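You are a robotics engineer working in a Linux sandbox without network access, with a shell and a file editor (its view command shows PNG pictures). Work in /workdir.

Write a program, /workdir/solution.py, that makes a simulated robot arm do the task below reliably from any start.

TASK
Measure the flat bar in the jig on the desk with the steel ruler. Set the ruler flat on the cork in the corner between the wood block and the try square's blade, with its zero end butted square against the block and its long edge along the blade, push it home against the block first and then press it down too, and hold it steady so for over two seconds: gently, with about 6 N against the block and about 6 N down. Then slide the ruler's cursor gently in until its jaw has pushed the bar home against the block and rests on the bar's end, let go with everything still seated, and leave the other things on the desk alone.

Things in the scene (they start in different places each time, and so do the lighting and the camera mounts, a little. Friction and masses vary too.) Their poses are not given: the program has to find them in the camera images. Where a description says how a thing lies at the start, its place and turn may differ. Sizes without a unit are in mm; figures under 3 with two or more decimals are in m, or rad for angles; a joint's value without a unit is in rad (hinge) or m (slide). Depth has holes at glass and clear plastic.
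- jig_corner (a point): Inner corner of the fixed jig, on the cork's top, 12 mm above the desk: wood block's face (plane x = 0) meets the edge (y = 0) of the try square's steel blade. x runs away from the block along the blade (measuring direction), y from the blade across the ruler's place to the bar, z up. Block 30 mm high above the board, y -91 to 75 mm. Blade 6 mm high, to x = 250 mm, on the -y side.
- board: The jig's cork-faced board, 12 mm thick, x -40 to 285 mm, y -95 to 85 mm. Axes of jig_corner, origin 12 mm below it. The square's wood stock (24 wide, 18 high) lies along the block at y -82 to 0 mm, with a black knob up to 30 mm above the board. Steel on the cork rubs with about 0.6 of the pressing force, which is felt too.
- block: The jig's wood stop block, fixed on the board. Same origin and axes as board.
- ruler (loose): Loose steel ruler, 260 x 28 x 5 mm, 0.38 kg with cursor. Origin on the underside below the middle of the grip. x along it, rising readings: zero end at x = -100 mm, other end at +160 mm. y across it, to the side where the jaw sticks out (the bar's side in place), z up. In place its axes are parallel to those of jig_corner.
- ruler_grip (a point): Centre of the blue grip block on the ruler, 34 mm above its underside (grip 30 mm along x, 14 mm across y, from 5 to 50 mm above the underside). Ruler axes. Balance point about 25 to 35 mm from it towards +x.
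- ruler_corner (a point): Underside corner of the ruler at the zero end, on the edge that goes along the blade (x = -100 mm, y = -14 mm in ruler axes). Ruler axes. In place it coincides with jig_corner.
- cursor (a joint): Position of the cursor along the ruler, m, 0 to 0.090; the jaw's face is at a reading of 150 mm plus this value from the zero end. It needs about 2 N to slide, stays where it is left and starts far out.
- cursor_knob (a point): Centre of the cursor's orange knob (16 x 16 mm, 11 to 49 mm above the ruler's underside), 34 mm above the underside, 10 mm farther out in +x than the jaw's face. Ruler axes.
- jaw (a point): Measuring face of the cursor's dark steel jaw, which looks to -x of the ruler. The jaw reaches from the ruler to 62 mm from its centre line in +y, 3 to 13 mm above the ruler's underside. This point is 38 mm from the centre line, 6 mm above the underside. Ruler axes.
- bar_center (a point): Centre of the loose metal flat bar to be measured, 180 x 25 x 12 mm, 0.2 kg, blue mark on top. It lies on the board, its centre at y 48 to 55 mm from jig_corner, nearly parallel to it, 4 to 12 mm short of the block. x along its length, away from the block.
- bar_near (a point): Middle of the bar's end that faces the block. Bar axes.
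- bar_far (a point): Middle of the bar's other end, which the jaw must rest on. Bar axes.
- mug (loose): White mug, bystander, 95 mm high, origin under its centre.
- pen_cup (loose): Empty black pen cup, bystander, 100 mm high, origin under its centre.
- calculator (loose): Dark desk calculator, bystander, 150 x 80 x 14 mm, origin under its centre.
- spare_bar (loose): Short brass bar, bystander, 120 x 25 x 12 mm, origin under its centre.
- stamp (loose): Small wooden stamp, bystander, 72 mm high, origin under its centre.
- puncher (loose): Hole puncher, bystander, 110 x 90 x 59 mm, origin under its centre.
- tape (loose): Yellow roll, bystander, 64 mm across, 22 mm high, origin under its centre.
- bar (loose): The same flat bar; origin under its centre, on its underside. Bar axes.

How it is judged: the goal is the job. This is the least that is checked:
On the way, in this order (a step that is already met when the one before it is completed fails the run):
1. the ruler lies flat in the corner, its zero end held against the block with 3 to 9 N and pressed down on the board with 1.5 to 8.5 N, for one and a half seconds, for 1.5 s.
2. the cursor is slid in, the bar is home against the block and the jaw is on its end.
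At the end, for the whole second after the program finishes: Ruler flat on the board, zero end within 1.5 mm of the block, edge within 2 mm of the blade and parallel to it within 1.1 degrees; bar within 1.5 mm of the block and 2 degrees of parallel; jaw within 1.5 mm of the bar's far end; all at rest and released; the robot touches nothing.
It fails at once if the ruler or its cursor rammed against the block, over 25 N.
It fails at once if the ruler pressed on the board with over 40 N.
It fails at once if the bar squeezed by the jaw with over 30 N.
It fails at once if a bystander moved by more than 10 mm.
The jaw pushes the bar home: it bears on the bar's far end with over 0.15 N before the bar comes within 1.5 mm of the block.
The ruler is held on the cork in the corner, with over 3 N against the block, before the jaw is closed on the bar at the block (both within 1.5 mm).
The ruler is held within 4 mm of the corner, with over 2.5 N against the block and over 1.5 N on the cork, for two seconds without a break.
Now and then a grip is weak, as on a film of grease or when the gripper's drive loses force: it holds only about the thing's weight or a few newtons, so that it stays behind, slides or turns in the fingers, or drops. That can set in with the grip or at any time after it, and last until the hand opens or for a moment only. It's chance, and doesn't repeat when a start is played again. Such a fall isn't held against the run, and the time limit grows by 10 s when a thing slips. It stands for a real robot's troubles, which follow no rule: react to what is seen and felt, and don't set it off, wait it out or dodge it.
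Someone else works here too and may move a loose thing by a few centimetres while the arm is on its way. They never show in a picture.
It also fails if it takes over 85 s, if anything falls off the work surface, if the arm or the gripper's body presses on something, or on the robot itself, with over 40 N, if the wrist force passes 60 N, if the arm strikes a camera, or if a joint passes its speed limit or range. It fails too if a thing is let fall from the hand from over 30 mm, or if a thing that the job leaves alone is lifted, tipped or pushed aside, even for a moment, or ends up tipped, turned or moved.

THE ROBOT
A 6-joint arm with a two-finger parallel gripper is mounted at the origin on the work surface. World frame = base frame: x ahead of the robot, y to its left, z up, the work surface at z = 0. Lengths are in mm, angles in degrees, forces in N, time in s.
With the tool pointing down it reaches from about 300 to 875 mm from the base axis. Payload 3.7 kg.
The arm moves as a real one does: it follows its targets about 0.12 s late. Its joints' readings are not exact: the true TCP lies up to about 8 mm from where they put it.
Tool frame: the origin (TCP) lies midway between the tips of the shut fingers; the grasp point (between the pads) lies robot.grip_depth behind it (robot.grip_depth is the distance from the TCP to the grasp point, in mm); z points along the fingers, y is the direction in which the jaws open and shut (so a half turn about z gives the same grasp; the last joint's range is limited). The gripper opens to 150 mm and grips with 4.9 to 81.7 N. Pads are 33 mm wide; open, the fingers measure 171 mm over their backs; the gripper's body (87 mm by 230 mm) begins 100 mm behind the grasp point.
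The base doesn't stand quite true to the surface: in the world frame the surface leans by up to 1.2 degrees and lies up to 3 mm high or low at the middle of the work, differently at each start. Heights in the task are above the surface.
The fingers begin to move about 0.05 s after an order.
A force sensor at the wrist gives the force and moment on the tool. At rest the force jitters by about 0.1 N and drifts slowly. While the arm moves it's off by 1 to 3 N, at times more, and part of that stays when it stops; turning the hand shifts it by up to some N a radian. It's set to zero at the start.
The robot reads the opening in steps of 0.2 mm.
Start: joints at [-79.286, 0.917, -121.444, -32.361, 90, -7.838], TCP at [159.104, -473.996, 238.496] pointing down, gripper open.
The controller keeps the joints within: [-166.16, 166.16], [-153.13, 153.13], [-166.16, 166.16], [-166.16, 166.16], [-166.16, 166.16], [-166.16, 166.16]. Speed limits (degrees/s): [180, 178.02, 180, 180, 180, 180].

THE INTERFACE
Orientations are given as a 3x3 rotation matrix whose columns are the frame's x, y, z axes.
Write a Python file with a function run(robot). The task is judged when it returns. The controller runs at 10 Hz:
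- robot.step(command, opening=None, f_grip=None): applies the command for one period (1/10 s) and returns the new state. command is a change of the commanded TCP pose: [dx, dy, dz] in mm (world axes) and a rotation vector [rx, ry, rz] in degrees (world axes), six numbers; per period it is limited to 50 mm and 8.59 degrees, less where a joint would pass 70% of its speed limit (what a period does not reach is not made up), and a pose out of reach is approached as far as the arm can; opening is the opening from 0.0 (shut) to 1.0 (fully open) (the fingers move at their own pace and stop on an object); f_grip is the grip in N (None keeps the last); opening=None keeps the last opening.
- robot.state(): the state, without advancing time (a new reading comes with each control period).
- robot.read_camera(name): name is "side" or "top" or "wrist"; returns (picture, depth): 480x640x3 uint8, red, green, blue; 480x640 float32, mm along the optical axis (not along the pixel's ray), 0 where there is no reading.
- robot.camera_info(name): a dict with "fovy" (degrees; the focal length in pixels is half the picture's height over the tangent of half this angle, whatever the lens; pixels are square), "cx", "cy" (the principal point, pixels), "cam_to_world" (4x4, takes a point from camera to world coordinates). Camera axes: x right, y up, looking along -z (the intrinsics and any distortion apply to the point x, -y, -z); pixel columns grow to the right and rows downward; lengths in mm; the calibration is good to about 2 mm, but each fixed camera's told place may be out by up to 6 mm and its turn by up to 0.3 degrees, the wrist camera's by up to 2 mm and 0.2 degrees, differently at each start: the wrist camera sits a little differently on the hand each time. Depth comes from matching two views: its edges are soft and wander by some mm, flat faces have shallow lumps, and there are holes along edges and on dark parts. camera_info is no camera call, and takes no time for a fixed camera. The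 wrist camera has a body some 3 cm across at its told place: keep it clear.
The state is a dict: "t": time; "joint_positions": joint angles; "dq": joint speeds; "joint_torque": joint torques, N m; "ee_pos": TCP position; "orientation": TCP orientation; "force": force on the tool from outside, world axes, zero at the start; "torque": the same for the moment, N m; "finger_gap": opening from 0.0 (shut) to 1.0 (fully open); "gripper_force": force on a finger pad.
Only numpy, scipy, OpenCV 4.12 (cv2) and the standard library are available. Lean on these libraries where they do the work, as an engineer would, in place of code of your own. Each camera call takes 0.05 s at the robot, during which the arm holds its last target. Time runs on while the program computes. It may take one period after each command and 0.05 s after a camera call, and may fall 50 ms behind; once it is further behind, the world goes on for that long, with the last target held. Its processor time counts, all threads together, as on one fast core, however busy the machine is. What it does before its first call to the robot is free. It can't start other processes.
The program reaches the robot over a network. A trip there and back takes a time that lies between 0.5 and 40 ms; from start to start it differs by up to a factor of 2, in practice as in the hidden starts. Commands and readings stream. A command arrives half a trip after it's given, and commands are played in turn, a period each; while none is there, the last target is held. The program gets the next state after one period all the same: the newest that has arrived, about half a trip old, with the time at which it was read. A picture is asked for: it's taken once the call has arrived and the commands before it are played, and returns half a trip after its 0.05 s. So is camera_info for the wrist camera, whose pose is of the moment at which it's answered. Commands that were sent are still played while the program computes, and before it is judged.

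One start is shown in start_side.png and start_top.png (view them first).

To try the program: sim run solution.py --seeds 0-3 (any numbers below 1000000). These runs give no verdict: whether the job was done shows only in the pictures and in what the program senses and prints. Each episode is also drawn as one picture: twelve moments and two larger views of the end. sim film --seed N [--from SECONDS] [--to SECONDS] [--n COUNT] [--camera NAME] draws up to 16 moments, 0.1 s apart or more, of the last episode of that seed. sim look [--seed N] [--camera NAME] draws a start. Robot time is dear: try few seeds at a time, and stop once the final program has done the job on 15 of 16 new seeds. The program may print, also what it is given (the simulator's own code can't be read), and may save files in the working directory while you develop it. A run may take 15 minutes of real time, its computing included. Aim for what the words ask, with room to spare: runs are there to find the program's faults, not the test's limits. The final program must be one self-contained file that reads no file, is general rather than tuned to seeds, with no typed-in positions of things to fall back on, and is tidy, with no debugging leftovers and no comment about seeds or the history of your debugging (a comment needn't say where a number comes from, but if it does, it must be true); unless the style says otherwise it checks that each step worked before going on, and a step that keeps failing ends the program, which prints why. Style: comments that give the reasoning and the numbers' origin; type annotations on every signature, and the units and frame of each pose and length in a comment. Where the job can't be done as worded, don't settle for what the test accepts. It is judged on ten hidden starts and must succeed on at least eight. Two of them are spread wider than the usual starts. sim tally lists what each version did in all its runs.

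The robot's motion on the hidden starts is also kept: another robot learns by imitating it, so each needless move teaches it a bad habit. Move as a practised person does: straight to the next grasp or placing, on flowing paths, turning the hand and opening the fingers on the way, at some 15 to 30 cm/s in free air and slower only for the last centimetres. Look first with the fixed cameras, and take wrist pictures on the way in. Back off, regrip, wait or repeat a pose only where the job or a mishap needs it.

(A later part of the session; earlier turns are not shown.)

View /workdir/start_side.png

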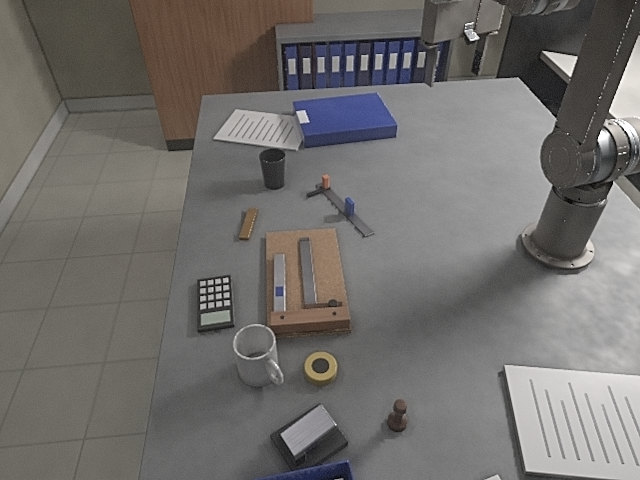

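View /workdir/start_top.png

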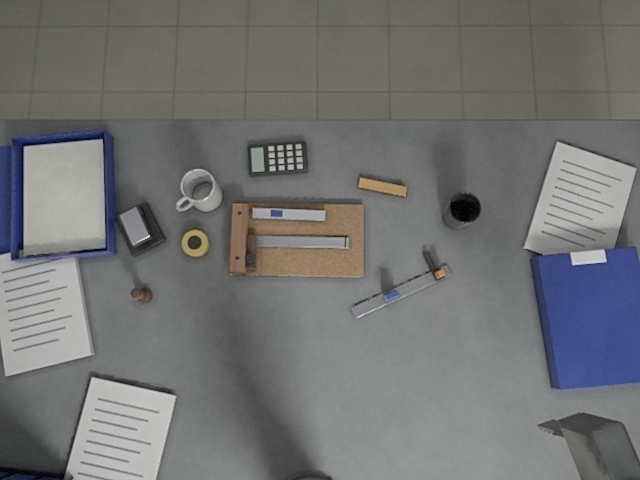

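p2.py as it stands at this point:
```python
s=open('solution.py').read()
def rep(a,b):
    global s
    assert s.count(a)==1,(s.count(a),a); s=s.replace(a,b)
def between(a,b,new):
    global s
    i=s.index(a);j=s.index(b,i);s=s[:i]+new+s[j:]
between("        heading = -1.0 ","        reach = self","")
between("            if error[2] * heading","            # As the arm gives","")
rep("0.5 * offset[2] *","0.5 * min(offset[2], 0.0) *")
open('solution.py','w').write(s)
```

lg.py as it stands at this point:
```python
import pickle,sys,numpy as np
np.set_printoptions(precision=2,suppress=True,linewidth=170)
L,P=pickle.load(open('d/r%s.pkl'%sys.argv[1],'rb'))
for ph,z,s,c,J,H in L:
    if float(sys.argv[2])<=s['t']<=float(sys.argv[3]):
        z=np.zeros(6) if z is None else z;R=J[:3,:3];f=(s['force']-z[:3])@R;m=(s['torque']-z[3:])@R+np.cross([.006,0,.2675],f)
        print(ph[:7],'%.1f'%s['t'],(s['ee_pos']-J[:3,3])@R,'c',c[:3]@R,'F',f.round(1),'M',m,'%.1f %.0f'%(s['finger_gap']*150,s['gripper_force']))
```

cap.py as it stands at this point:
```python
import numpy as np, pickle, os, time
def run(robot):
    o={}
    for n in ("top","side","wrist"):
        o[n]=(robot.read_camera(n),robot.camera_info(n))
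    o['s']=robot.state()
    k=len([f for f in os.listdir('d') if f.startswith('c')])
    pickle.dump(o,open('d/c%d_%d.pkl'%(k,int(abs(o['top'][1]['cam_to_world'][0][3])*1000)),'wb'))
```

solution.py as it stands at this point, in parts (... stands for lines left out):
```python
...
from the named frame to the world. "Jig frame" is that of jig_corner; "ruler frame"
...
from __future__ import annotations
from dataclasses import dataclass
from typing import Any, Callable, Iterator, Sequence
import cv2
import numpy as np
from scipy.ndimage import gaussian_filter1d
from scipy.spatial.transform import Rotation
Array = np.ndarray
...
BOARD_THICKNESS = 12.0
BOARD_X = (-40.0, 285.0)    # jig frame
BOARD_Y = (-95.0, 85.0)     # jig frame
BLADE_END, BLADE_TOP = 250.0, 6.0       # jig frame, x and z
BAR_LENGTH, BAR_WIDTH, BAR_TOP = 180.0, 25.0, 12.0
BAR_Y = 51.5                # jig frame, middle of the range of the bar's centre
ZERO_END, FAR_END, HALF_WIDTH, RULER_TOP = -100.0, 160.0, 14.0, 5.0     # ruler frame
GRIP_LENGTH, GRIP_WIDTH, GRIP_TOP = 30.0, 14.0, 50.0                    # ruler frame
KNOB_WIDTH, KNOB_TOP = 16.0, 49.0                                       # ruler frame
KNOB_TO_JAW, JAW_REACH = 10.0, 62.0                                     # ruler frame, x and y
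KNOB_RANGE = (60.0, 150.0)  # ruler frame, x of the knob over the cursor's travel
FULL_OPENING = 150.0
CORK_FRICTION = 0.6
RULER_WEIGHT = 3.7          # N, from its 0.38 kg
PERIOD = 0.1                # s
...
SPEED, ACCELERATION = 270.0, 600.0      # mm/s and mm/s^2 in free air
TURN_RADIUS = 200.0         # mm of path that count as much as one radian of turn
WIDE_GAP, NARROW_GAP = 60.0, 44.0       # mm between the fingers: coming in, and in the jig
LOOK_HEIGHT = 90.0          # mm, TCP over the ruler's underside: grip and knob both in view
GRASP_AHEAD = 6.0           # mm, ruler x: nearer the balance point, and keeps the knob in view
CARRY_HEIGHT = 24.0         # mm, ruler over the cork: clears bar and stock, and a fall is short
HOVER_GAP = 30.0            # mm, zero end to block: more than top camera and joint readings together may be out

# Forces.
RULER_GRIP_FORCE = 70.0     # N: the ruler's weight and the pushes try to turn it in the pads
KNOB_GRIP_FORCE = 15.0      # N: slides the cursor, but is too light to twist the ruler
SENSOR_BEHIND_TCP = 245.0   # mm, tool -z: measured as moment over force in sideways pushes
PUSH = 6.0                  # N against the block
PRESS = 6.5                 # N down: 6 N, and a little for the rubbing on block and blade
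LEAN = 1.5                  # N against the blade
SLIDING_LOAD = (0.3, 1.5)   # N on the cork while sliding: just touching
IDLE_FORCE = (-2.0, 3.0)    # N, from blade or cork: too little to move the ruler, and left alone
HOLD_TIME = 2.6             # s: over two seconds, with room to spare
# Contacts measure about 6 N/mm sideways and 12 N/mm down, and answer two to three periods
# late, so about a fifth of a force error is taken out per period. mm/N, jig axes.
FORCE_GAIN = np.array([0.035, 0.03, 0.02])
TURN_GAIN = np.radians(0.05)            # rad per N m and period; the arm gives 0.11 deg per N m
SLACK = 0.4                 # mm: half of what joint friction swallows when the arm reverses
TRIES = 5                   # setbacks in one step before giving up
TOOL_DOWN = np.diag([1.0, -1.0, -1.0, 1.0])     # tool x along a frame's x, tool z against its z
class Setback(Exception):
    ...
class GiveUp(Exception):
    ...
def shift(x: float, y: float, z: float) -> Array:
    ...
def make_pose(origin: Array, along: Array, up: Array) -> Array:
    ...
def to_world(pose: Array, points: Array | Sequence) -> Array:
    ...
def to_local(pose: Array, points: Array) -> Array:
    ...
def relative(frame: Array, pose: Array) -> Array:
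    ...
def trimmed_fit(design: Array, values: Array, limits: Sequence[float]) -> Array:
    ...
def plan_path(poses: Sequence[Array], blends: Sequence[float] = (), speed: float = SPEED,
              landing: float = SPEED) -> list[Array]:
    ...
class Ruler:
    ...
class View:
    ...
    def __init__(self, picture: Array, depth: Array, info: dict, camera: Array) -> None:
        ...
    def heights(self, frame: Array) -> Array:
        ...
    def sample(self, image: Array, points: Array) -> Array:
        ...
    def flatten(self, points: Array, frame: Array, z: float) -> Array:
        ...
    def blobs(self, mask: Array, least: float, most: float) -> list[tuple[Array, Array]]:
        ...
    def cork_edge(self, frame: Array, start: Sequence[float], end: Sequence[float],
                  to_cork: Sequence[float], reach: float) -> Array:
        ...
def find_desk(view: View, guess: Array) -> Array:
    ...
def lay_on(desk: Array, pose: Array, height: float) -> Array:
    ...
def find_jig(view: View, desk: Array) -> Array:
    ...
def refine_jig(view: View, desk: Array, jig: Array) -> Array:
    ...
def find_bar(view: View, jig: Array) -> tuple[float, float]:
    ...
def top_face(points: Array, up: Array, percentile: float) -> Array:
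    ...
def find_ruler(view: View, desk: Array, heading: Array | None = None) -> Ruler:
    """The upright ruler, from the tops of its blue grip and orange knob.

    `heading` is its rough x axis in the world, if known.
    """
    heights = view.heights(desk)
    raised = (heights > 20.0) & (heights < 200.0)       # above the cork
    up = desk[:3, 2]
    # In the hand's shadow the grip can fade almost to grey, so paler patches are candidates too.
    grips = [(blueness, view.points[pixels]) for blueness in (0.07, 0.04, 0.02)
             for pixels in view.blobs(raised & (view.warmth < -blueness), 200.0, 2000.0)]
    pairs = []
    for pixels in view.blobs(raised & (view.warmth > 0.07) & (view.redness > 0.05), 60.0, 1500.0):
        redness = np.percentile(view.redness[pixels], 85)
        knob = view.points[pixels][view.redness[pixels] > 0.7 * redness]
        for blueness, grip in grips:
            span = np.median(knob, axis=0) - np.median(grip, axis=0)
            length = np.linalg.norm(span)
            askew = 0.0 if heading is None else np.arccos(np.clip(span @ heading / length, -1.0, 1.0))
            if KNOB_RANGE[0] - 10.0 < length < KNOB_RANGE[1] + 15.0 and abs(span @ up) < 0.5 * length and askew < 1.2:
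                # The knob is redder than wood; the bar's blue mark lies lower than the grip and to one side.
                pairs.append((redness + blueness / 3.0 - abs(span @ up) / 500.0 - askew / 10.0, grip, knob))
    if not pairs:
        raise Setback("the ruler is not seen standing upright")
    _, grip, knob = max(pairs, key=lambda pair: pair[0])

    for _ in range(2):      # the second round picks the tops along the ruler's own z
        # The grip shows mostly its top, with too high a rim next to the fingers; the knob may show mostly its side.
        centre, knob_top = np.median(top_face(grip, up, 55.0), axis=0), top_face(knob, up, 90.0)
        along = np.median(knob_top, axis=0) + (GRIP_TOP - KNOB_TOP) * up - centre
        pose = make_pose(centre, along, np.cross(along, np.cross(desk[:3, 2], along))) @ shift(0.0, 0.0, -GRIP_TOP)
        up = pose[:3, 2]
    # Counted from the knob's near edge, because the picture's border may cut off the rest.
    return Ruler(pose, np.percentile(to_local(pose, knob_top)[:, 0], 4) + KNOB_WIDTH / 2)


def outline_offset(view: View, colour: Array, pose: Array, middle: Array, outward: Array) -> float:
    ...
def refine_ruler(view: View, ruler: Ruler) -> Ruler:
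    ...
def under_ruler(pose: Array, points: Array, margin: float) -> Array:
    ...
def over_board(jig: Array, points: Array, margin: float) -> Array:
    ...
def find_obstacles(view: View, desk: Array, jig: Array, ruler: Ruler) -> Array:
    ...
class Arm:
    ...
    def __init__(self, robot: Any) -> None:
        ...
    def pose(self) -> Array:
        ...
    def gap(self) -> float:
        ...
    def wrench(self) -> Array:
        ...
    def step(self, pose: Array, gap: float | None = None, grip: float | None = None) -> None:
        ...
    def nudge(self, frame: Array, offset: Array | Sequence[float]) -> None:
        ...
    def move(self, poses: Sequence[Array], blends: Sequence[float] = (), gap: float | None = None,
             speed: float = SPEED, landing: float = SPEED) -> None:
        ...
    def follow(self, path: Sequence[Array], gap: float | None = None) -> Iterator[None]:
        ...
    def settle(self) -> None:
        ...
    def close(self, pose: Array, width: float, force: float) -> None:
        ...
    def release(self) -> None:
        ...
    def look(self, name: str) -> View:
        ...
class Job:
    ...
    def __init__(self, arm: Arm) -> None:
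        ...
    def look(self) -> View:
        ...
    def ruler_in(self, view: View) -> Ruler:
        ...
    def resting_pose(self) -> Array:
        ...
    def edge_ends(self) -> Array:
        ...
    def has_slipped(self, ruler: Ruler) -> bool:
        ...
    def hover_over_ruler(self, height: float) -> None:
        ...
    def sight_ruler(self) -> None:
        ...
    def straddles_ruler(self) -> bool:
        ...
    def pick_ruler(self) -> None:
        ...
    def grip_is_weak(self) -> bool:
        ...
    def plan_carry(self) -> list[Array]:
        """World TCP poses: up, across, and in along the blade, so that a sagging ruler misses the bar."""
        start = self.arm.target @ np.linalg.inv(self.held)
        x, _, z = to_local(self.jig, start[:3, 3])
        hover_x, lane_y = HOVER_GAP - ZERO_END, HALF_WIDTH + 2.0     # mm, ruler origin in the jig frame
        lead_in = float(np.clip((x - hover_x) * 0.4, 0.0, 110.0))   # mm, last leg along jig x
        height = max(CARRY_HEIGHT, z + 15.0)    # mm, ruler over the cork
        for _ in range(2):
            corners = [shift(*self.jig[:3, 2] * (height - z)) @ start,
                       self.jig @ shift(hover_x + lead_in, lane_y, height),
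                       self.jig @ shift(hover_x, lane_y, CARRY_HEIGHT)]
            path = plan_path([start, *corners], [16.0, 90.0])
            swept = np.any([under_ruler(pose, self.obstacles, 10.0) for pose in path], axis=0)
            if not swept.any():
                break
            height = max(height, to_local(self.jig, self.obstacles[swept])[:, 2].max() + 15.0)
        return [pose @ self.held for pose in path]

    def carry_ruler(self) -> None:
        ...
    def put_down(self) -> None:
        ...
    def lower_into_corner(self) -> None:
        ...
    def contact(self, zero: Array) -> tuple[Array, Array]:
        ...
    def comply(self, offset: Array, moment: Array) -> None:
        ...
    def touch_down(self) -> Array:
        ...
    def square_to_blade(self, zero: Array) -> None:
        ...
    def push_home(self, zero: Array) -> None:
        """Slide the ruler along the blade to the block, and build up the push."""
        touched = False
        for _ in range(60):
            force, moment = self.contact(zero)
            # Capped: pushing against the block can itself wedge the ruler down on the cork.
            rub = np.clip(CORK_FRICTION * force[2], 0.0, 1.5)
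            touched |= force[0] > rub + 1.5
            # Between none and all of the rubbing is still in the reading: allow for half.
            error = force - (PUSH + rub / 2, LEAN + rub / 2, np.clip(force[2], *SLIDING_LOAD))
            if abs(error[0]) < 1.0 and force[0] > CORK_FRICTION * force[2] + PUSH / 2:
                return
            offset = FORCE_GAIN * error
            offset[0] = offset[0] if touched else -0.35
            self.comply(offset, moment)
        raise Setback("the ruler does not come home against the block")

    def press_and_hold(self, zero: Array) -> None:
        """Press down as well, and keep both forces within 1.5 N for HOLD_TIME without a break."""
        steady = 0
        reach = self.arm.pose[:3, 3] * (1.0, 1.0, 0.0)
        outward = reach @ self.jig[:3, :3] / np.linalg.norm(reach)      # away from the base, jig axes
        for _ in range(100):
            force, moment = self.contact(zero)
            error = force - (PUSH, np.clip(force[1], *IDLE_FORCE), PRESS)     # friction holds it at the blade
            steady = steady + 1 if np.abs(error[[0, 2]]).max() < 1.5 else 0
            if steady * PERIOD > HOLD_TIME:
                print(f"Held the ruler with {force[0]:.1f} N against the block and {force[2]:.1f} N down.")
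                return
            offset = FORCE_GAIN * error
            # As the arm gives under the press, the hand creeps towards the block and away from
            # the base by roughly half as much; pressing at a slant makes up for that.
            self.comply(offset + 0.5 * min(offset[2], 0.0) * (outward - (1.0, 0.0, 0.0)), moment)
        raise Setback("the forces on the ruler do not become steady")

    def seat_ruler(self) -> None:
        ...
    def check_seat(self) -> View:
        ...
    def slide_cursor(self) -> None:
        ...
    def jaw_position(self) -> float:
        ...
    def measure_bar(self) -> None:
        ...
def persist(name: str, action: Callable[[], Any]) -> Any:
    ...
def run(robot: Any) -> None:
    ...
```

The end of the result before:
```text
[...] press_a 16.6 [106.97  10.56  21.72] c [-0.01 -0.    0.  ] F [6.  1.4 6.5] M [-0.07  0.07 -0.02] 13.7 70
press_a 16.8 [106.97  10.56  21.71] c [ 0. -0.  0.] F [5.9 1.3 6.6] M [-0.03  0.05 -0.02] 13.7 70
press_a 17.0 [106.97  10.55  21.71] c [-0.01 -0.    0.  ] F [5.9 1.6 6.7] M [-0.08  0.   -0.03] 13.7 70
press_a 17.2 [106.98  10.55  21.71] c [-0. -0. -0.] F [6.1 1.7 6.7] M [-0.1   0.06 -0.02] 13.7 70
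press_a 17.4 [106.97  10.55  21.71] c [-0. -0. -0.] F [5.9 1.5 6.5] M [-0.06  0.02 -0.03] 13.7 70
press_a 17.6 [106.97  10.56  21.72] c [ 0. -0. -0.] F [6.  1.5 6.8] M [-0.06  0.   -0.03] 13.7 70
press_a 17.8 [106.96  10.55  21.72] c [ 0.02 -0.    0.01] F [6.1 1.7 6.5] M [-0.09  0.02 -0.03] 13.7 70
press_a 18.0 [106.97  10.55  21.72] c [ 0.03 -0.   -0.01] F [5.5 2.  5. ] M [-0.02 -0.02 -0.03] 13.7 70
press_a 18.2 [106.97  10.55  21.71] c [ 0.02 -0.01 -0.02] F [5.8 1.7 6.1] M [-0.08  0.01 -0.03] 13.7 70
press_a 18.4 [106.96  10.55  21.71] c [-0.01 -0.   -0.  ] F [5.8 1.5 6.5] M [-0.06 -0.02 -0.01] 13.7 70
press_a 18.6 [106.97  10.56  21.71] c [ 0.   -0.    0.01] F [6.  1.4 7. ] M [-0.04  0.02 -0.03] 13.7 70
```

```bash
cd /workdir; cat p1.py - > p2.py <<'E'
rep("PRESS = 6.5 ","PRESS = 6.3 ")
rep("keep both forces within 1.5 N for","keep both forces within 1.7 N for")
rep("np.abs(error[[0, 2]]).max() < 1.5","np.abs(error[[0, 2]]).max() < 1.7")
rep("for _ in range(100):","for _ in range(130):")
rep('''            offset = FORCE_GAIN * error
            # As the arm''','''            # The last half newton is left alone, or the joints' friction makes the arm hunt.
            offset = FORCE_GAIN * (error - np.clip(error, -0.5, 0.5))
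            # As the arm''')
open('solution.py','w').write(s)
E
python3 p2.py; sim run solution.py --seeds 400-415 | grep -v -e printed -e drawn; sim tally | tail -1; python3 - <<'E'
import cv2,glob,numpy as np
im=[cv2.imread(glob.glob('pics/film_*_%d.png'%s)[0])[715:1030,150:480] for s in range(400,416)]
cv2.imwrite('a.png',cv2.resize(np.vstack([np.hstack(im[i:i+4]) for i in range(0,16,4)]),None,fx=1.4,fy=1.4))
E
```

View /workdir/a.png

```text
seed 400: ran (27.02 s)
  peaks (forces smoothed over 0.04 s; joint_speed as a share of its limit): {'wrist_N': 9.35, 'joint_speed': 0.27}
    seating the ruler: the ruler slipped as it was lifted
    Held the ruler with 6.3 N against the block and 5.6 N down.
    Done: the jaw rests on the bar, 180 mm from the block.
seed 401: ran (25.91 s)
  peaks (forces smoothed over 0.04 s; joint_speed as a share of its limit): {'wrist_N': 10.18, 'joint_speed': 0.32}; upsets: ['ruler was moved 19 mm at 1.6 s']
    Held the ruler with 5.9 N against the block and 6.4 N down.
    Done: the jaw rests on the bar, 180 mm from the block.
seed 402: ran (23.52 s)
  peaks (forces smoothed over 0.04 s; joint_speed as a share of its limit): {'wrist_N': 7.77, 'joint_speed': 0.33}; upsets: ['ruler was moved 20 mm at 1.2 s']
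    Held the ruler with 6.2 N against the block and 5.6 N down.
    Done: the jaw rests on the bar, 180 mm from the block.
seed 403: ran (23.89 s)
  peaks (forces smoothed over 0.04 s; joint_speed as a share of its limit): {'wrist_N': 8.94, 'joint_speed': 0.27}; upsets: ['ruler was moved 28 mm at 1.1 s']
    Held the ruler with 5.2 N against the block and 6.9 N down.
    Done: the jaw rests on the bar, 181 mm from the block.
seed 404: ran (31.18 s)
  peaks (forces smoothed over 0.04 s; joint_speed as a share of its limit): {'wrist_N': 31.55, 'joint_speed': 0.24}; upsets: ['ruler was moved 27 mm at 1.3 s']
    seating the ruler: the hand met something on its way
    seating the ruler: the hand met something on its way
    Held the ruler with 5.5 N against the block and 5.5 N down.
    Done: the jaw rests on the bar, 181 mm from the block.
seed 405: ran (24.02 s)
  peaks (forces smoothed over 0.04 s; joint_speed as a share of its limit): {'wrist_N': 8.24, 'joint_speed': 0.19}
    Held the ruler with 5.8 N against the block and 5.7 N down.
    Done: the jaw rests on the bar, 180 mm from the block.
seed 406: ran (23.91 s)
  peaks (forces smoothed over 0.04 s; joint_speed as a share of its limit): {'wrist_N': 10.28, 'joint_speed': 0.29}
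    Held the ruler with 5.7 N against the block and 6.0 N down.
    Done: the jaw rests on the bar, 180 mm from the block.
seed 407: ran (23.8 s)
  peaks (forces smoothed over 0.04 s; joint_speed as a share of its limit): {'wrist_N': 8.16, 'joint_speed': 0.26}
    Held the ruler with 5.6 N against the block and 5.7 N down.
    Done: the jaw rests on the bar, 180 mm from the block.
seed 408: ran (25.4 s)
  peaks (forces smoothed over 0.04 s; joint_speed as a share of its limit): {'wrist_N': 7.84, 'joint_speed': 0.22}; upsets: ['ruler was moved 26 mm at 1.0 s']
    Held the ruler with 6.3 N against the block and 5.7 N down.
    Done: the jaw rests on the bar, 181 mm from the block.
seed 409: ran (22.42 s)
  peaks (forces smoothed over 0.04 s; joint_speed as a share of its limit): {'wrist_N': 12.17, 'joint_speed': 0.22}
    Held the ruler with 5.7 N against the block and 6.9 N down.
    Done: the jaw rests on the bar, 181 mm from the block.
seed 410: ran (22.76 s)
  peaks (forces smoothed over 0.04 s; joint_speed as a share of its limit): {'wrist_N': 8.49, 'joint_speed': 0.28}
    Held the ruler with 6.1 N against the block and 5.9 N down.
    Done: the jaw rests on the bar, 180 mm from the block.
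seed 411: ran (24.84 s)
  peaks (forces smoothed over 0.04 s; joint_speed as a share of its limit): {'wrist_N': 7.79, 'joint_speed': 0.24}; upsets: ['ruler was moved 29 mm at 1.6 s']
    Held the ruler with 5.8 N against the block and 6.6 N down.
    Done: the jaw rests on the bar, 180 mm from the block.
seed 412: ran (25.72 s)
  peaks (forces smoothed over 0.04 s; joint_speed as a share of its limit): {'wrist_N': 12.0, 'joint_speed': 0.3}
    Held the ruler with 5.6 N against the block and 4.9 N down.
    Done: the jaw rests on the bar, 180 mm from the block.
seed 413: ran (23.16 s)
  peaks (forces smoothed over 0.04 s; joint_speed as a share of its limit): {'wrist_N': 7.83, 'joint_speed': 0.32}; upsets: ['ruler was moved 29 mm at 1.3 s']
    Held the ruler with 5.9 N against the block and 5.8 N down.
    Done: the jaw rests on the bar, 180 mm from the block.
seed 414: ran (22.73 s)
  peaks (forces smoothed over 0.04 s; joint_speed as a share of its limit): {'wrist_N': 7.97, 'joint_speed': 0.34}
    Held the ruler with 6.3 N against the block and 5.9 N down.
    Done: the jaw rests on the bar, 180 mm from the block.
seed 415: ran (22.82 s)
  peaks (forces smoothed over 0.04 s; joint_speed as a share of its limit): {'wrist_N': 7.63, 'joint_speed': 0.3}
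    Held the ruler with 6.3 N against the block and 5.8 N down.
    Done: the jaw rests on the bar, 181 mm from the block.
16 run
version 20, solution.py as it stands: 16 runs, on seeds 400-415; peak wrist force 32 N, highest fall 0 mm, largest shift of a thing to be left alone 1 mm
```

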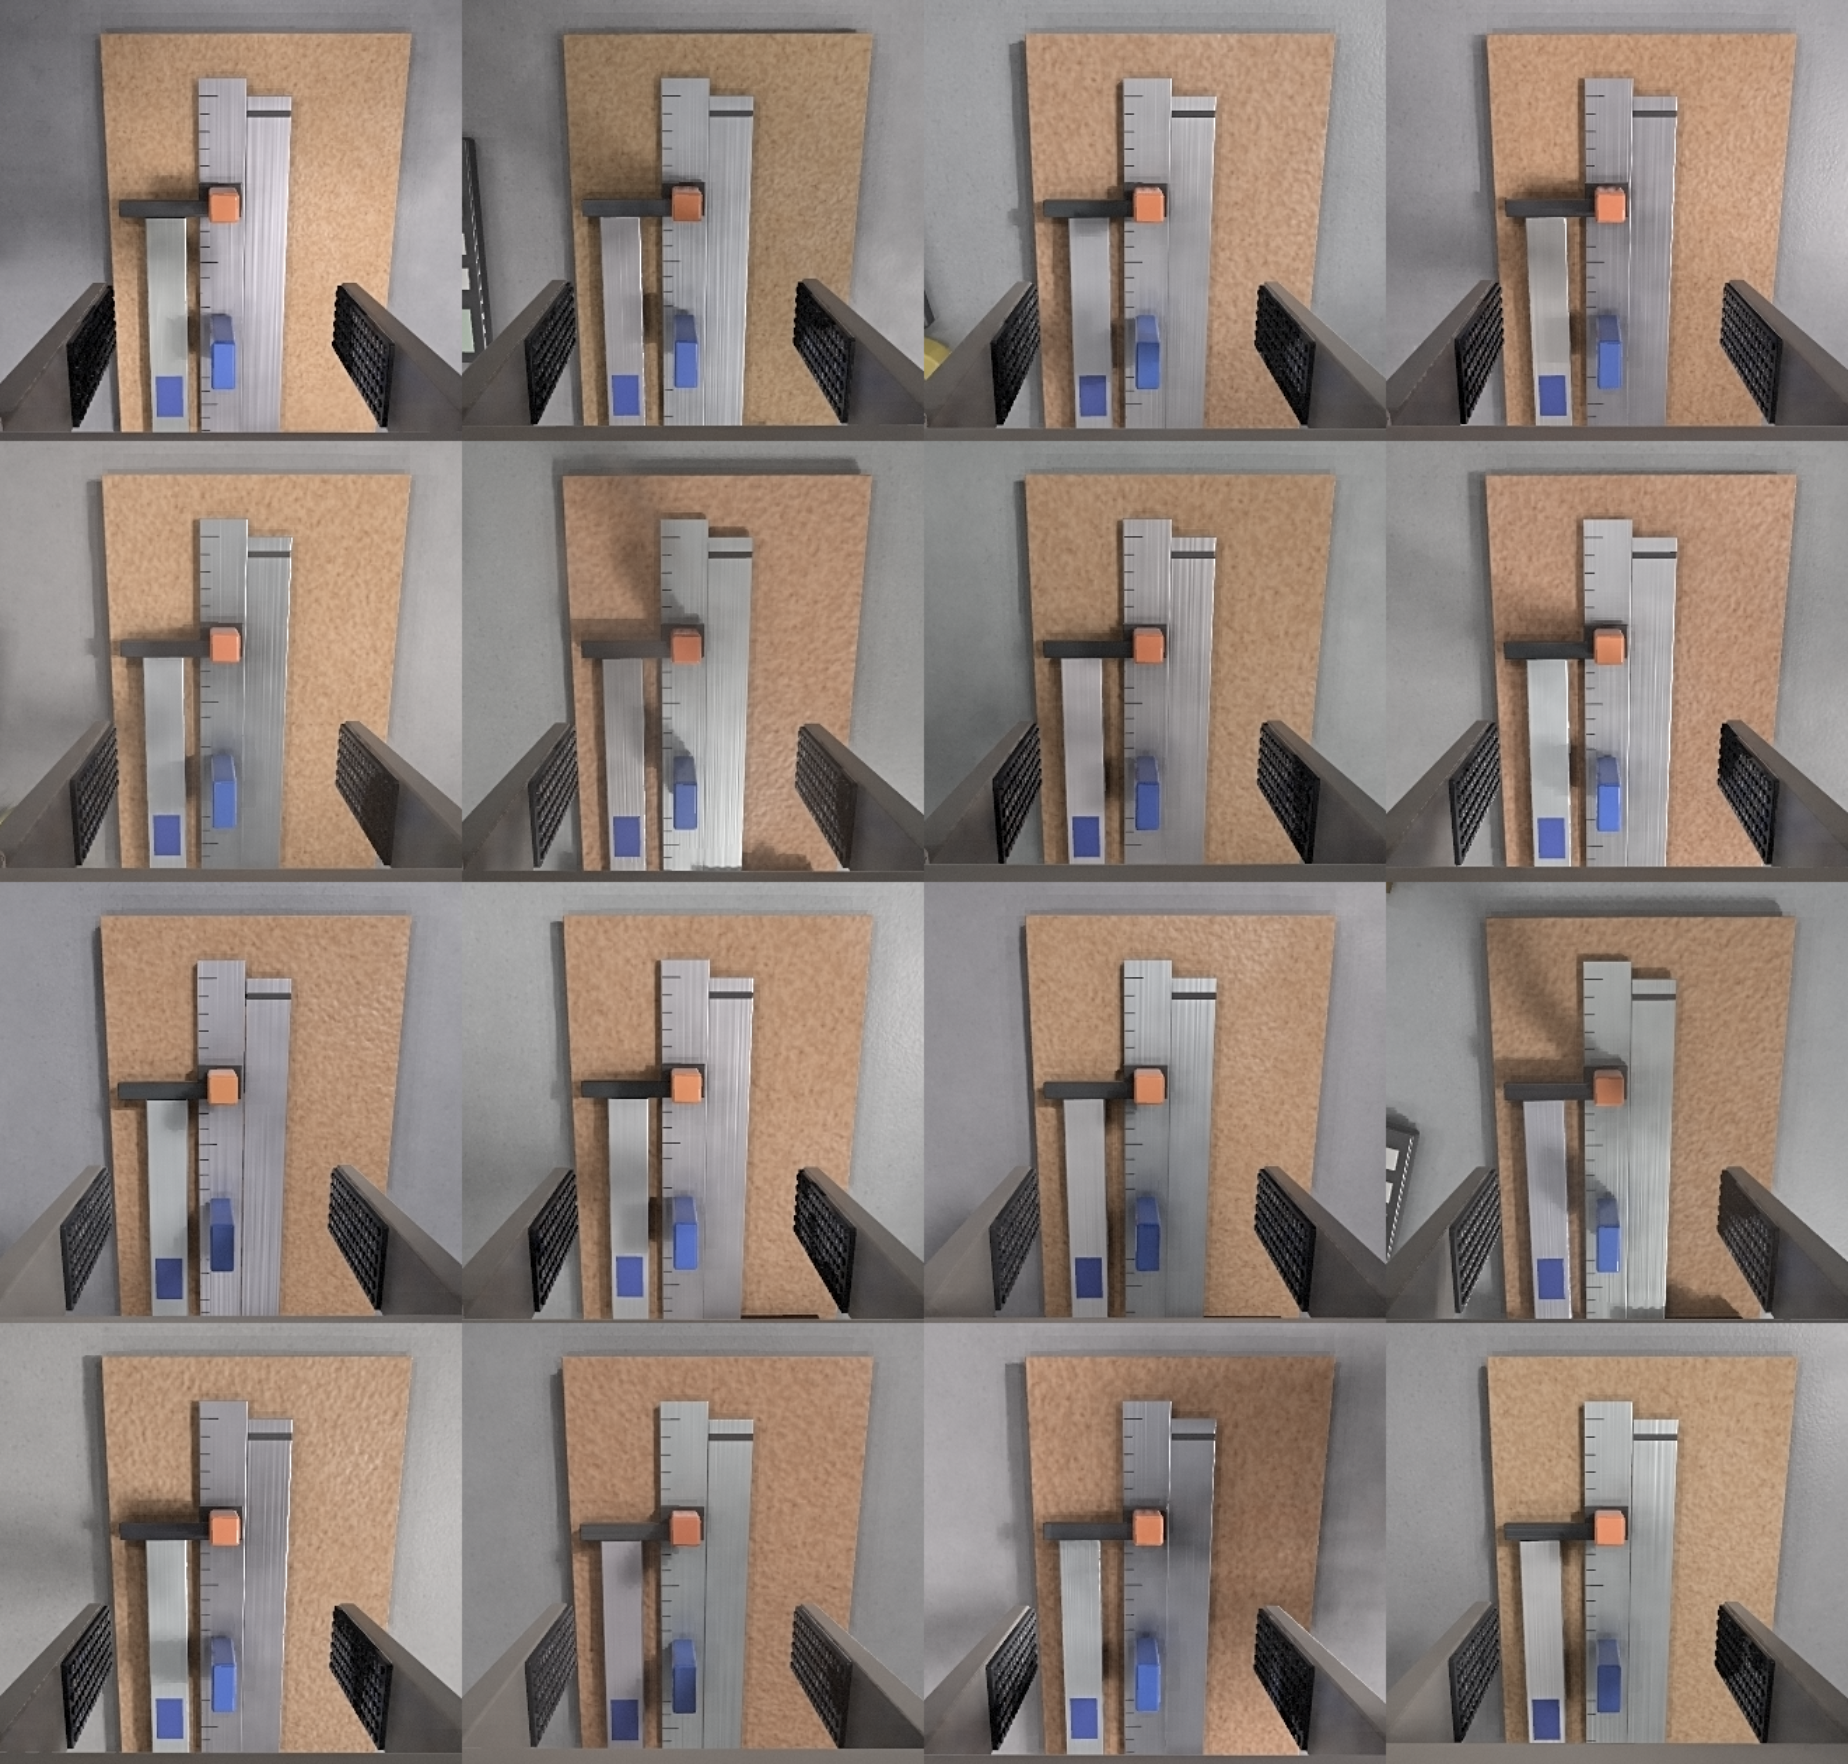

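```bash
cd /workdir; cp solution.py v3_.py; sim film --seed 404 --from 2 --to 11 --n 16 --camera wrist; cp $(ls -t pics/* | head -1) a.png; sim film --seed 404 --from 0 --to 2 --n 2 --camera top; cp $(ls -t pics/* | head -1) b.png; cat solution.py hooks.py > dev.py; sim run dev.py --seeds 404 | tee o.txt; k=$(awk '/key/{print $2}' o.txt); python3 lg.py $k 2.4 8; sim tally | tail -1
```

View /workdir/a.png

View /workdir/b.png

```text
picture: /workdir/pics/part_1_404.png
picture: /workdir/pics/part_2_404.png
seed 404: ran (31.18 s)
  peaks (forces smoothed over 0.04 s; joint_speed as a share of its limit): {'wrist_N': 31.55, 'joint_speed': 0.24}; upsets: ['ruler was moved 27 mm at 1.3 s']
  printed:
    key 362612
     look t2.2 [31.46  2.09 28.97] yaw -1.3 knob 137.0 z 20.4 pitch -7.80
    seating the ruler: the hand met something on its way
     look t6.0 [ 1.39 -2.67 18.19] yaw 0.5 knob 138.3 z 18.8 pitch -7.28
    seating the ruler: the hand met something on its way
     look t9.2 [ 0.4  -0.28  0.04] yaw 2.6 knob 136.7 z 0.0 pitch -0.13
     inhand t10.7 [ 0.47  0.42 -0.21] yaw,pitch [-0.03  0.23]
     inhand t13.4 [ 0.46  0.78 -0.15] yaw,pitch [-0.17  0.2 ]
    Held the ruler with 5.5 N against the block and 5.5 N down.
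     survey t23.4 [  2.42  -0.03  -0.11 262.42  -0.25  -0.11] end 259.84 jaw 230.7 bar [50.25 -0.15]
     survey t29.8 [  2.2   -0.8   -0.1  262.2   -0.87  -0.1 ] end 259.95 jaw 180.7 bar [50.21 -0.14]
    Done: the jaw rests on the bar, 181 mm from the block.
      square_to_blade 11 max [0.09 3.25 5.74] min [-0.54 -1.67 -0.64]
      push_home 11 max [6.04 5.51 2.03] min [ 0.29 -0.02 -0.65]
      press_and_hold 50 max [6.82 0.49 5.86] last [ 5.1  -1.42  5.05] [ 5.63 -0.75  5.86] corner [ 1.97 -0.1  -0.1 ] pitch -0.07
       free [-0.5  -0.08  4.13]
      slide_cursor 38 max [6.03 5.5  9.5 ] min [-0.88 -4.88 -3.94]
seed 404 drawn, picture: /workdir/pics/film_149_404.png
1 run
pick_ru 2.4 [ 555.64 -149.93   70.6 ] c [ 2.12  0.91 -0.05] F [-0.1  0.3 -0.2] M [-0.09 -0.03 -0.01] 59.7 0
pick_ru 2.5 [ 556.37 -149.99   70.37] c [ 6.35  2.71 -0.15] F [0.3 0.3 0.1] M [-0.12  0.15 -0.01] 48.6 0
pick_ru 2.6 [ 560.32 -148.45   69.87] c [10.28  4.39 -0.51] F [-0.8  0.7 -0.1] M [-0.22 -0.19 -0.  ] 44.5 0
pick_ru 2.7 [ 568.62 -144.77   69.65] c [ 8.52  3.66 -3.71] F [-1.1  0.6  0.6] M [-0.17 -0.3   0.  ] 44.1 0
pick_ru 2.8 [ 579.08 -140.05   68.71] c [ 4.7   2.06 -7.29] F [0.6 1.  0.4] M [-0.25  0.05  0.  ] 44.1 0
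pick_ru 2.9 [ 586.64 -136.81   64.02] c [  1.33   0.64 -10.71] F [0.7 1.  0.3] M [-0.22  0.03 -0.01] 44.1 0
pick_ru 3.0 [ 589.58 -135.73   54.76] c [-0.73 -0.25 -8.02] F [-1.4  1.5  0.3] M [-0.35 -0.58  0.01] 44.1 0
pick_ru 3.1 [ 588.32 -136.77   43.64] c [-0.92 -0.34 -7.15] F [-1.6  0.6 -1.2] M [-0.1  -0.55 -0.  ] 44.1 0
pick_ru 3.2 [ 587.72 -137.17   35.81] c [-0.35 -0.13 -2.73] F [ 0.8 -0.6 -1.1] M [ 0.2   0.07 -0.01] 44.1 0
pick_ru 3.3 [ 586.98 -137.79   30.76] c [0. 0. 0.] F [-0.2 -0.3 -0.7] M [ 0.1  -0.18 -0.  ] 43.9 0
pick_ru 3.4 [ 587.11 -137.68   29.57] c [0. 0. 0.] F [-0.2  0.2 -0.1] M [-0.02 -0.22 -0.01] 31.7 0
pick_ru 3.5 [ 586.98 -136.9    29.84] c [0. 0. 0.] F [-1.9 -3.4  2.8] M [0.73 0.29 0.19] 15.0 34
pick_ru 3.6 [ 586.62 -136.34   29.89] c [0. 0. 0.] F [-0.7  2.2 -1.1] M [0.36 0.09 0.11] 14.1 68
pick_ru 3.7 [ 586.6  -136.39   29.86] c [0. 0. 0.] F [-2.1  1.6 -0.9] M [0.45 0.01 0.11] 14.1 68
carry_r 3.8 [ 586.6  -136.45   29.85] c [-0.   -0.    3.19] F [-2.7  1.5 -0.7] M [0.44 0.1  0.12] 14.1 68
carry_r 3.9 [ 586.99 -136.76   30.68] c [0.   0.   8.51] F [  8.6   8.5 -10.3] M [0.24 0.41 0.34] 14.1 68
carry_r 4.0 [ 588.81 -136.34   36.11] c [  0.15   0.11 -11.73] F [ 19.1  10.5 -19.1] M [0.28 1.21 0.32] 14.3 69
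carry_r 4.1 [ 588.45 -135.87   35.59] c [0. 0. 0.] F [-0.9  0.9 -2.6] M [ 0.34  0.4  -0.13] 14.1 69
put_dow 4.2 [ 586.79 -136.91   30.76] c [0. 0. 0.] F [-8.5 -4.   7.4] M [ 0.91 -0.84 -0.43] 14.1 68
put_dow 4.3 [ 586.55 -136.92   30.08] c [0. 0. 0.] F [-11.2  -6.1  10.7] M [ 1.01 -0.9  -0.47] 14.1 68
put_dow 4.4 [ 586.54 -136.9    30.09] c [0. 0. 0.] F [-11.1  -5.8  10.7] M [ 0.88 -0.83 -0.48] 14.1 68
put_dow 4.5 [ 586.55 -136.88   30.09] c [ 0.   0.  -2.5] F [-12.2  -6.3  11.1] M [ 0.91 -0.93 -0.46] 14.1 68
put_dow 4.6 [ 586.27 -136.46   29.21] c [ 0.   0.  -2.5] F [-15.7  -6.6  12.1] M [ 1.03 -0.98 -0.23] 13.9 69
put_dow 4.7 [ 585.48 -136.27   26.72] c [ 0.   0.  -2.5] F [-18.   -5.2  13. ] M [ 1.03 -1.1  -0.04] 13.9 69
put_dow 4.8 [ 584.59 -136.15   23.89] c [ 0.   0.  -2.5] F [-21.   -7.2  16.3] M [ 1.16 -1.   -0.05] 13.9 70
put_dow 4.9 [ 584.7  -136.87   20.93] c [0. 0. 0.] F [-12.9  -4.9   8.6] M [ 0.34 -0.22 -0.01] 14.8 8
put_dow 5.0 [ 584.52 -137.     19.11] c [-0.  -0.  -2.4] F [-13.5  -3.6   8. ] M [ 0.17 -0.29 -0.02] 14.8 8
put_dow 5.1 [ 584.66 -136.89   17.97] c [ 0.  -0.  -1.8] F [-13.8  -3.2   8.1] M [ 0.12 -0.34 -0.03] 14.8 8
put_dow 5.2 [ 584.8  -136.79   16.22] c [-0.   -0.   -1.35] F [-13.5  -2.9   8.7] M [ 0.14 -0.24 -0.03] 14.8 8
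put_dow 5.3 [ 584.98 -136.61   14.8 ] c [ 0.   -0.   -1.01] F [-13.7  -2.4   9.4] M [ 0.05 -0.31 -0.03] 14.6 8
put_dow 5.4 [ 585.15 -136.41   13.81] c [-0.   -0.   -0.76] F [-13.8  -1.9  10.4] M [ 0.06 -0.33 -0.05] 14.6 8
put_dow 5.5 [ 585.28 -136.25   13.1 ] c [ 0.  -0.  -0.7] F [-13.4  -2.   10.2] M [ 0.06 -0.31 -0.05] 14.6 8
put_dow 5.6 [ 585.44 -136.08   12.55] c [ 0.  -0.  -0.7] F [-14.   -2.5  12.1] M [ 0.07 -0.14 -0.05] 14.6 8
put_dow 5.7 [ 585.8  -135.99   12.08] c [0. 0. 0.] F [-3.2  2.4  3.3] M [-0.12 -0.41 -0.06] 14.8 2
put_dow 5.8 [ 587.1  -137.12   11.34] c [0. 0. 0.] F [-0.2  0.1 -0.2] M [ 0.   -0.19 -0.01] 26.8 0
put_dow 5.9 [ 586.98 -137.18   10.86] c [0. 0. 0.] F [-0.1  0.2  0. ] M [-0.01 -0.15 -0.01] 40.9 0
pick_ru 6.0 [ 587.04 -137.15   10.81] c [0. 0. 0.] F [-0.2  0.1 -0.1] M [-0.   -0.18 -0.01] 43.7 0
pick_ru 6.2 [ 587.29 -136.96   11.57] c [ 0.03 -0.13  2.24] F [-0.1  0.2  0. ] M [-0.02 -0.17 -0.01] 44.1 0
pick_ru 6.3 [ 587.38 -136.9    12.04] c [ 0.08 -0.37  6.23] F [ 0.2  0.2 -0.9] M [-0.02 -0.08 -0.01] 44.1 0
pick_ru 6.4 [ 587.53 -137.01   16.06] c [ 0.08 -0.37  6.23] F [-0.6  0.  -0.9] M [ 0.04 -0.28  0.  ] 44.1 0
pick_ru 6.5 [ 588.08 -137.17   22.95] c [ 0.03 -0.13  2.24] F [0.4 1.  0.8] M [-0.23 -0.03 -0.  ] 44.1 0
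pick_ru 6.6 [ 588.49 -137.23   28.06] c [0. 0. 0.] F [0.7 0.3 0.3] M [-0.06  0.05 -0.01] 43.9 0
pick_ru 6.7 [ 588.31 -137.53   29.24] c [0. 0. 0.] F [-0.  -0.2  0.2] M [ 0.08 -0.14 -0.  ] 31.7 0
pick_ru 6.8 [ 587.84 -137.72   28.97] c [0. 0. 0.] F [-0.  -3.5  0.9] M [0.73 0.26 0.13] 15.0 36
pick_ru 6.9 [ 587.57 -137.61   28.87] c [0. 0. 0.] F [-0.6  2.2 -1.9] M [0.25 0.03 0.18] 14.1 68
pick_ru 7.0 [ 587.52 -137.64   28.84] c [0. 0. 0.] F [-0.6  1.8 -1.9] M [0.33 0.1  0.17] 14.1 68
carry_r 7.1 [ 587.52 -137.69   28.82] c [0.   0.   3.23] F [ 1.1  3.  -2.6] M [0.24 0.14 0.19] 14.1 68
carry_r 7.2 [ 587.88 -138.05   29.63] c [ 0.   -0.    8.68] F [ 13.2   8.7 -11.4] M [0.43 0.59 0.43] 14.1 68
carry_r 7.3 [ 589.52 -137.56   35.09] c [  0.26   0.53 -11.44] F [ 22.4  13.1 -21.6] M [0.04 0.89 0.44] 14.1 68
carry_r 7.4 [ 589.1  -137.     34.69] c [0. 0. 0.] F [ 1.7  1.  -5. ] M [ 0.39  0.2  -0.1 ] 14.1 68
put_dow 7.5 [ 587.47 -138.04   29.85] c [0. 0. 0.] F [-4.7 -4.2  5.2] M [ 0.92 -0.76 -0.37] 13.9 68
put_dow 7.6 [ 587.21 -137.99   29.15] c [0. 0. 0.] F [-7.6 -5.6  8.2] M [ 0.82 -0.84 -0.44] 13.9 68
put_dow 7.7 [ 587.2  -137.96   29.16] c [0. 0. 0.] F [-7.7 -5.6  8.1] M [ 0.77 -0.81 -0.42] 13.9 68
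put_dow 7.8 [ 587.2  -137.94   29.16] c [ 0.  -0.  -2.5] F [-8.5 -6.1  8.7] M [ 0.8  -0.84 -0.45] 13.9 68
put_dow 7.9 [ 586.87 -137.43   28.25] c [ 0.  -0.  -2.5] F [-11.2  -5.9  10.1] M [ 0.82 -0.74 -0.24] 13.9 69
put_dow 8.0 [ 586.06 -137.2    25.74] c [ 0.  -0.  -2.5] F [-14.3  -5.5  10.7] M [ 1.1  -0.77  0.08] 13.9 69
version 21, dev.py: 1 runs, on seeds 404; peak wrist force 32 N, highest fall 0 mm, largest shift of a thing to be left alone 0 mm
```

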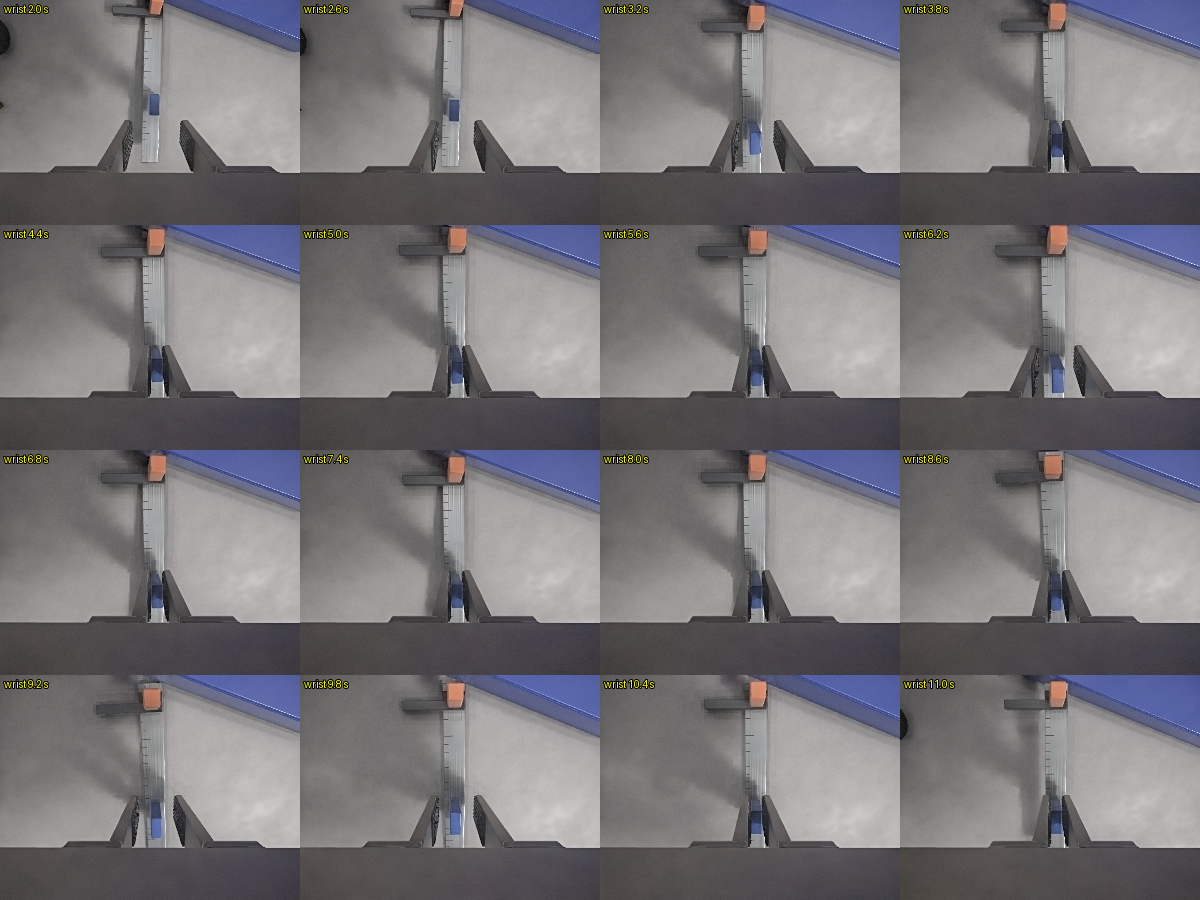

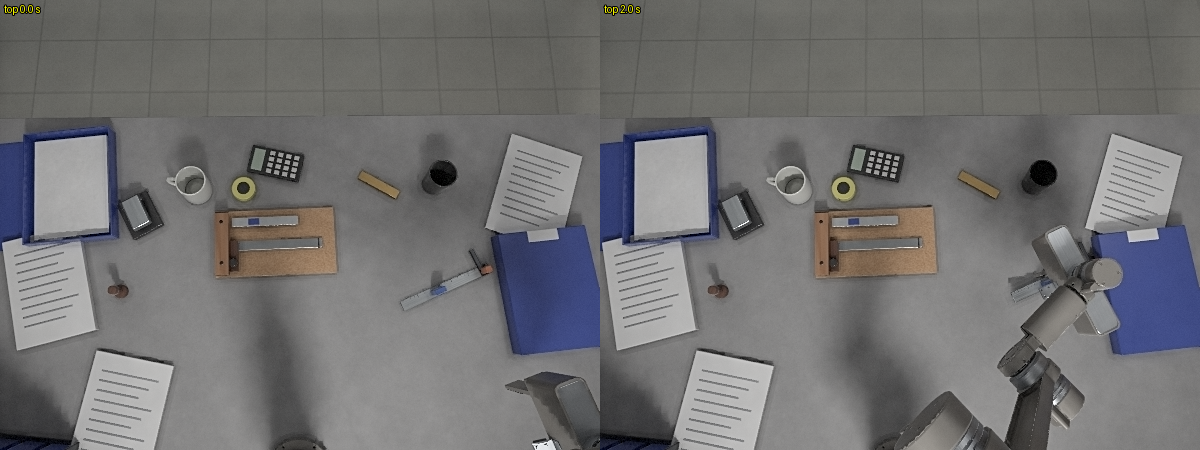

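```bash
cd /workdir; cat p1.py - > p2.py <<'E'
rep('''        for _ in range(2):
            corners = [shift(*self.jig[:3, 2] * (height - z)) @ start,''','''        # Tipped, with its zero end in the air: the far end is caught under something, so draw it out first.
        caught = (relative(self.desk, start)[2, 0] < -np.radians(1.5)
                  and not over_board(self.jig, to_world(start, [ZERO_END, 0.0, 0.0]), 20.0))
        begin = [start, start @ shift(-35.0, 0.0, 0.0)] if caught else [start]
        for _ in range(2):
            corners = [shift(*self.jig[:3, 2] * (height - z)) @ begin[-1],''')
rep("plan_path([start, *corners], [16.0, 90.0])","plan_path(begin + corners, [16.0] * len(begin) + [90.0])")
open('solution.py','w').write(s)
E
python3 p2.py; sim run solution.py --seeds 404 | grep -v drawn
printf 'def run(robot):\n    for _ in range(20): robot.step([0]*6)\n' > still.py; sim run still.py --seeds 400-415 >/dev/null; sim tally | tail -3
```

```text
seed 404: ran (27.79 s)
  peaks (forces smoothed over 0.04 s; joint_speed as a share of its limit): {'wrist_N': 45.16, 'joint_speed': 0.25}; upsets: ['ruler was moved 27 mm at 1.3 s']
  printed:
    seating the ruler: the hand met something on its way
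    Held the ruler with 5.6 N against the block and 6.5 N down.
    Done: the jaw rests on the bar, 181 mm from the block.
1 run
version 21, dev.py: 1 runs, on seeds 404; peak wrist force 32 N, highest fall 0 mm, largest shift of a thing to be left alone 0 mm
version 22, solution.py as it stands: 1 runs, on seeds 404; peak wrist force 45 N, highest fall 0 mm, largest shift of a thing to be left alone 0 mm
version 23, still.py: 16 runs, on seeds 400-415; peak wrist force 0 N, highest fall 0 mm, largest shift of a thing to be left alone 0 mm
```

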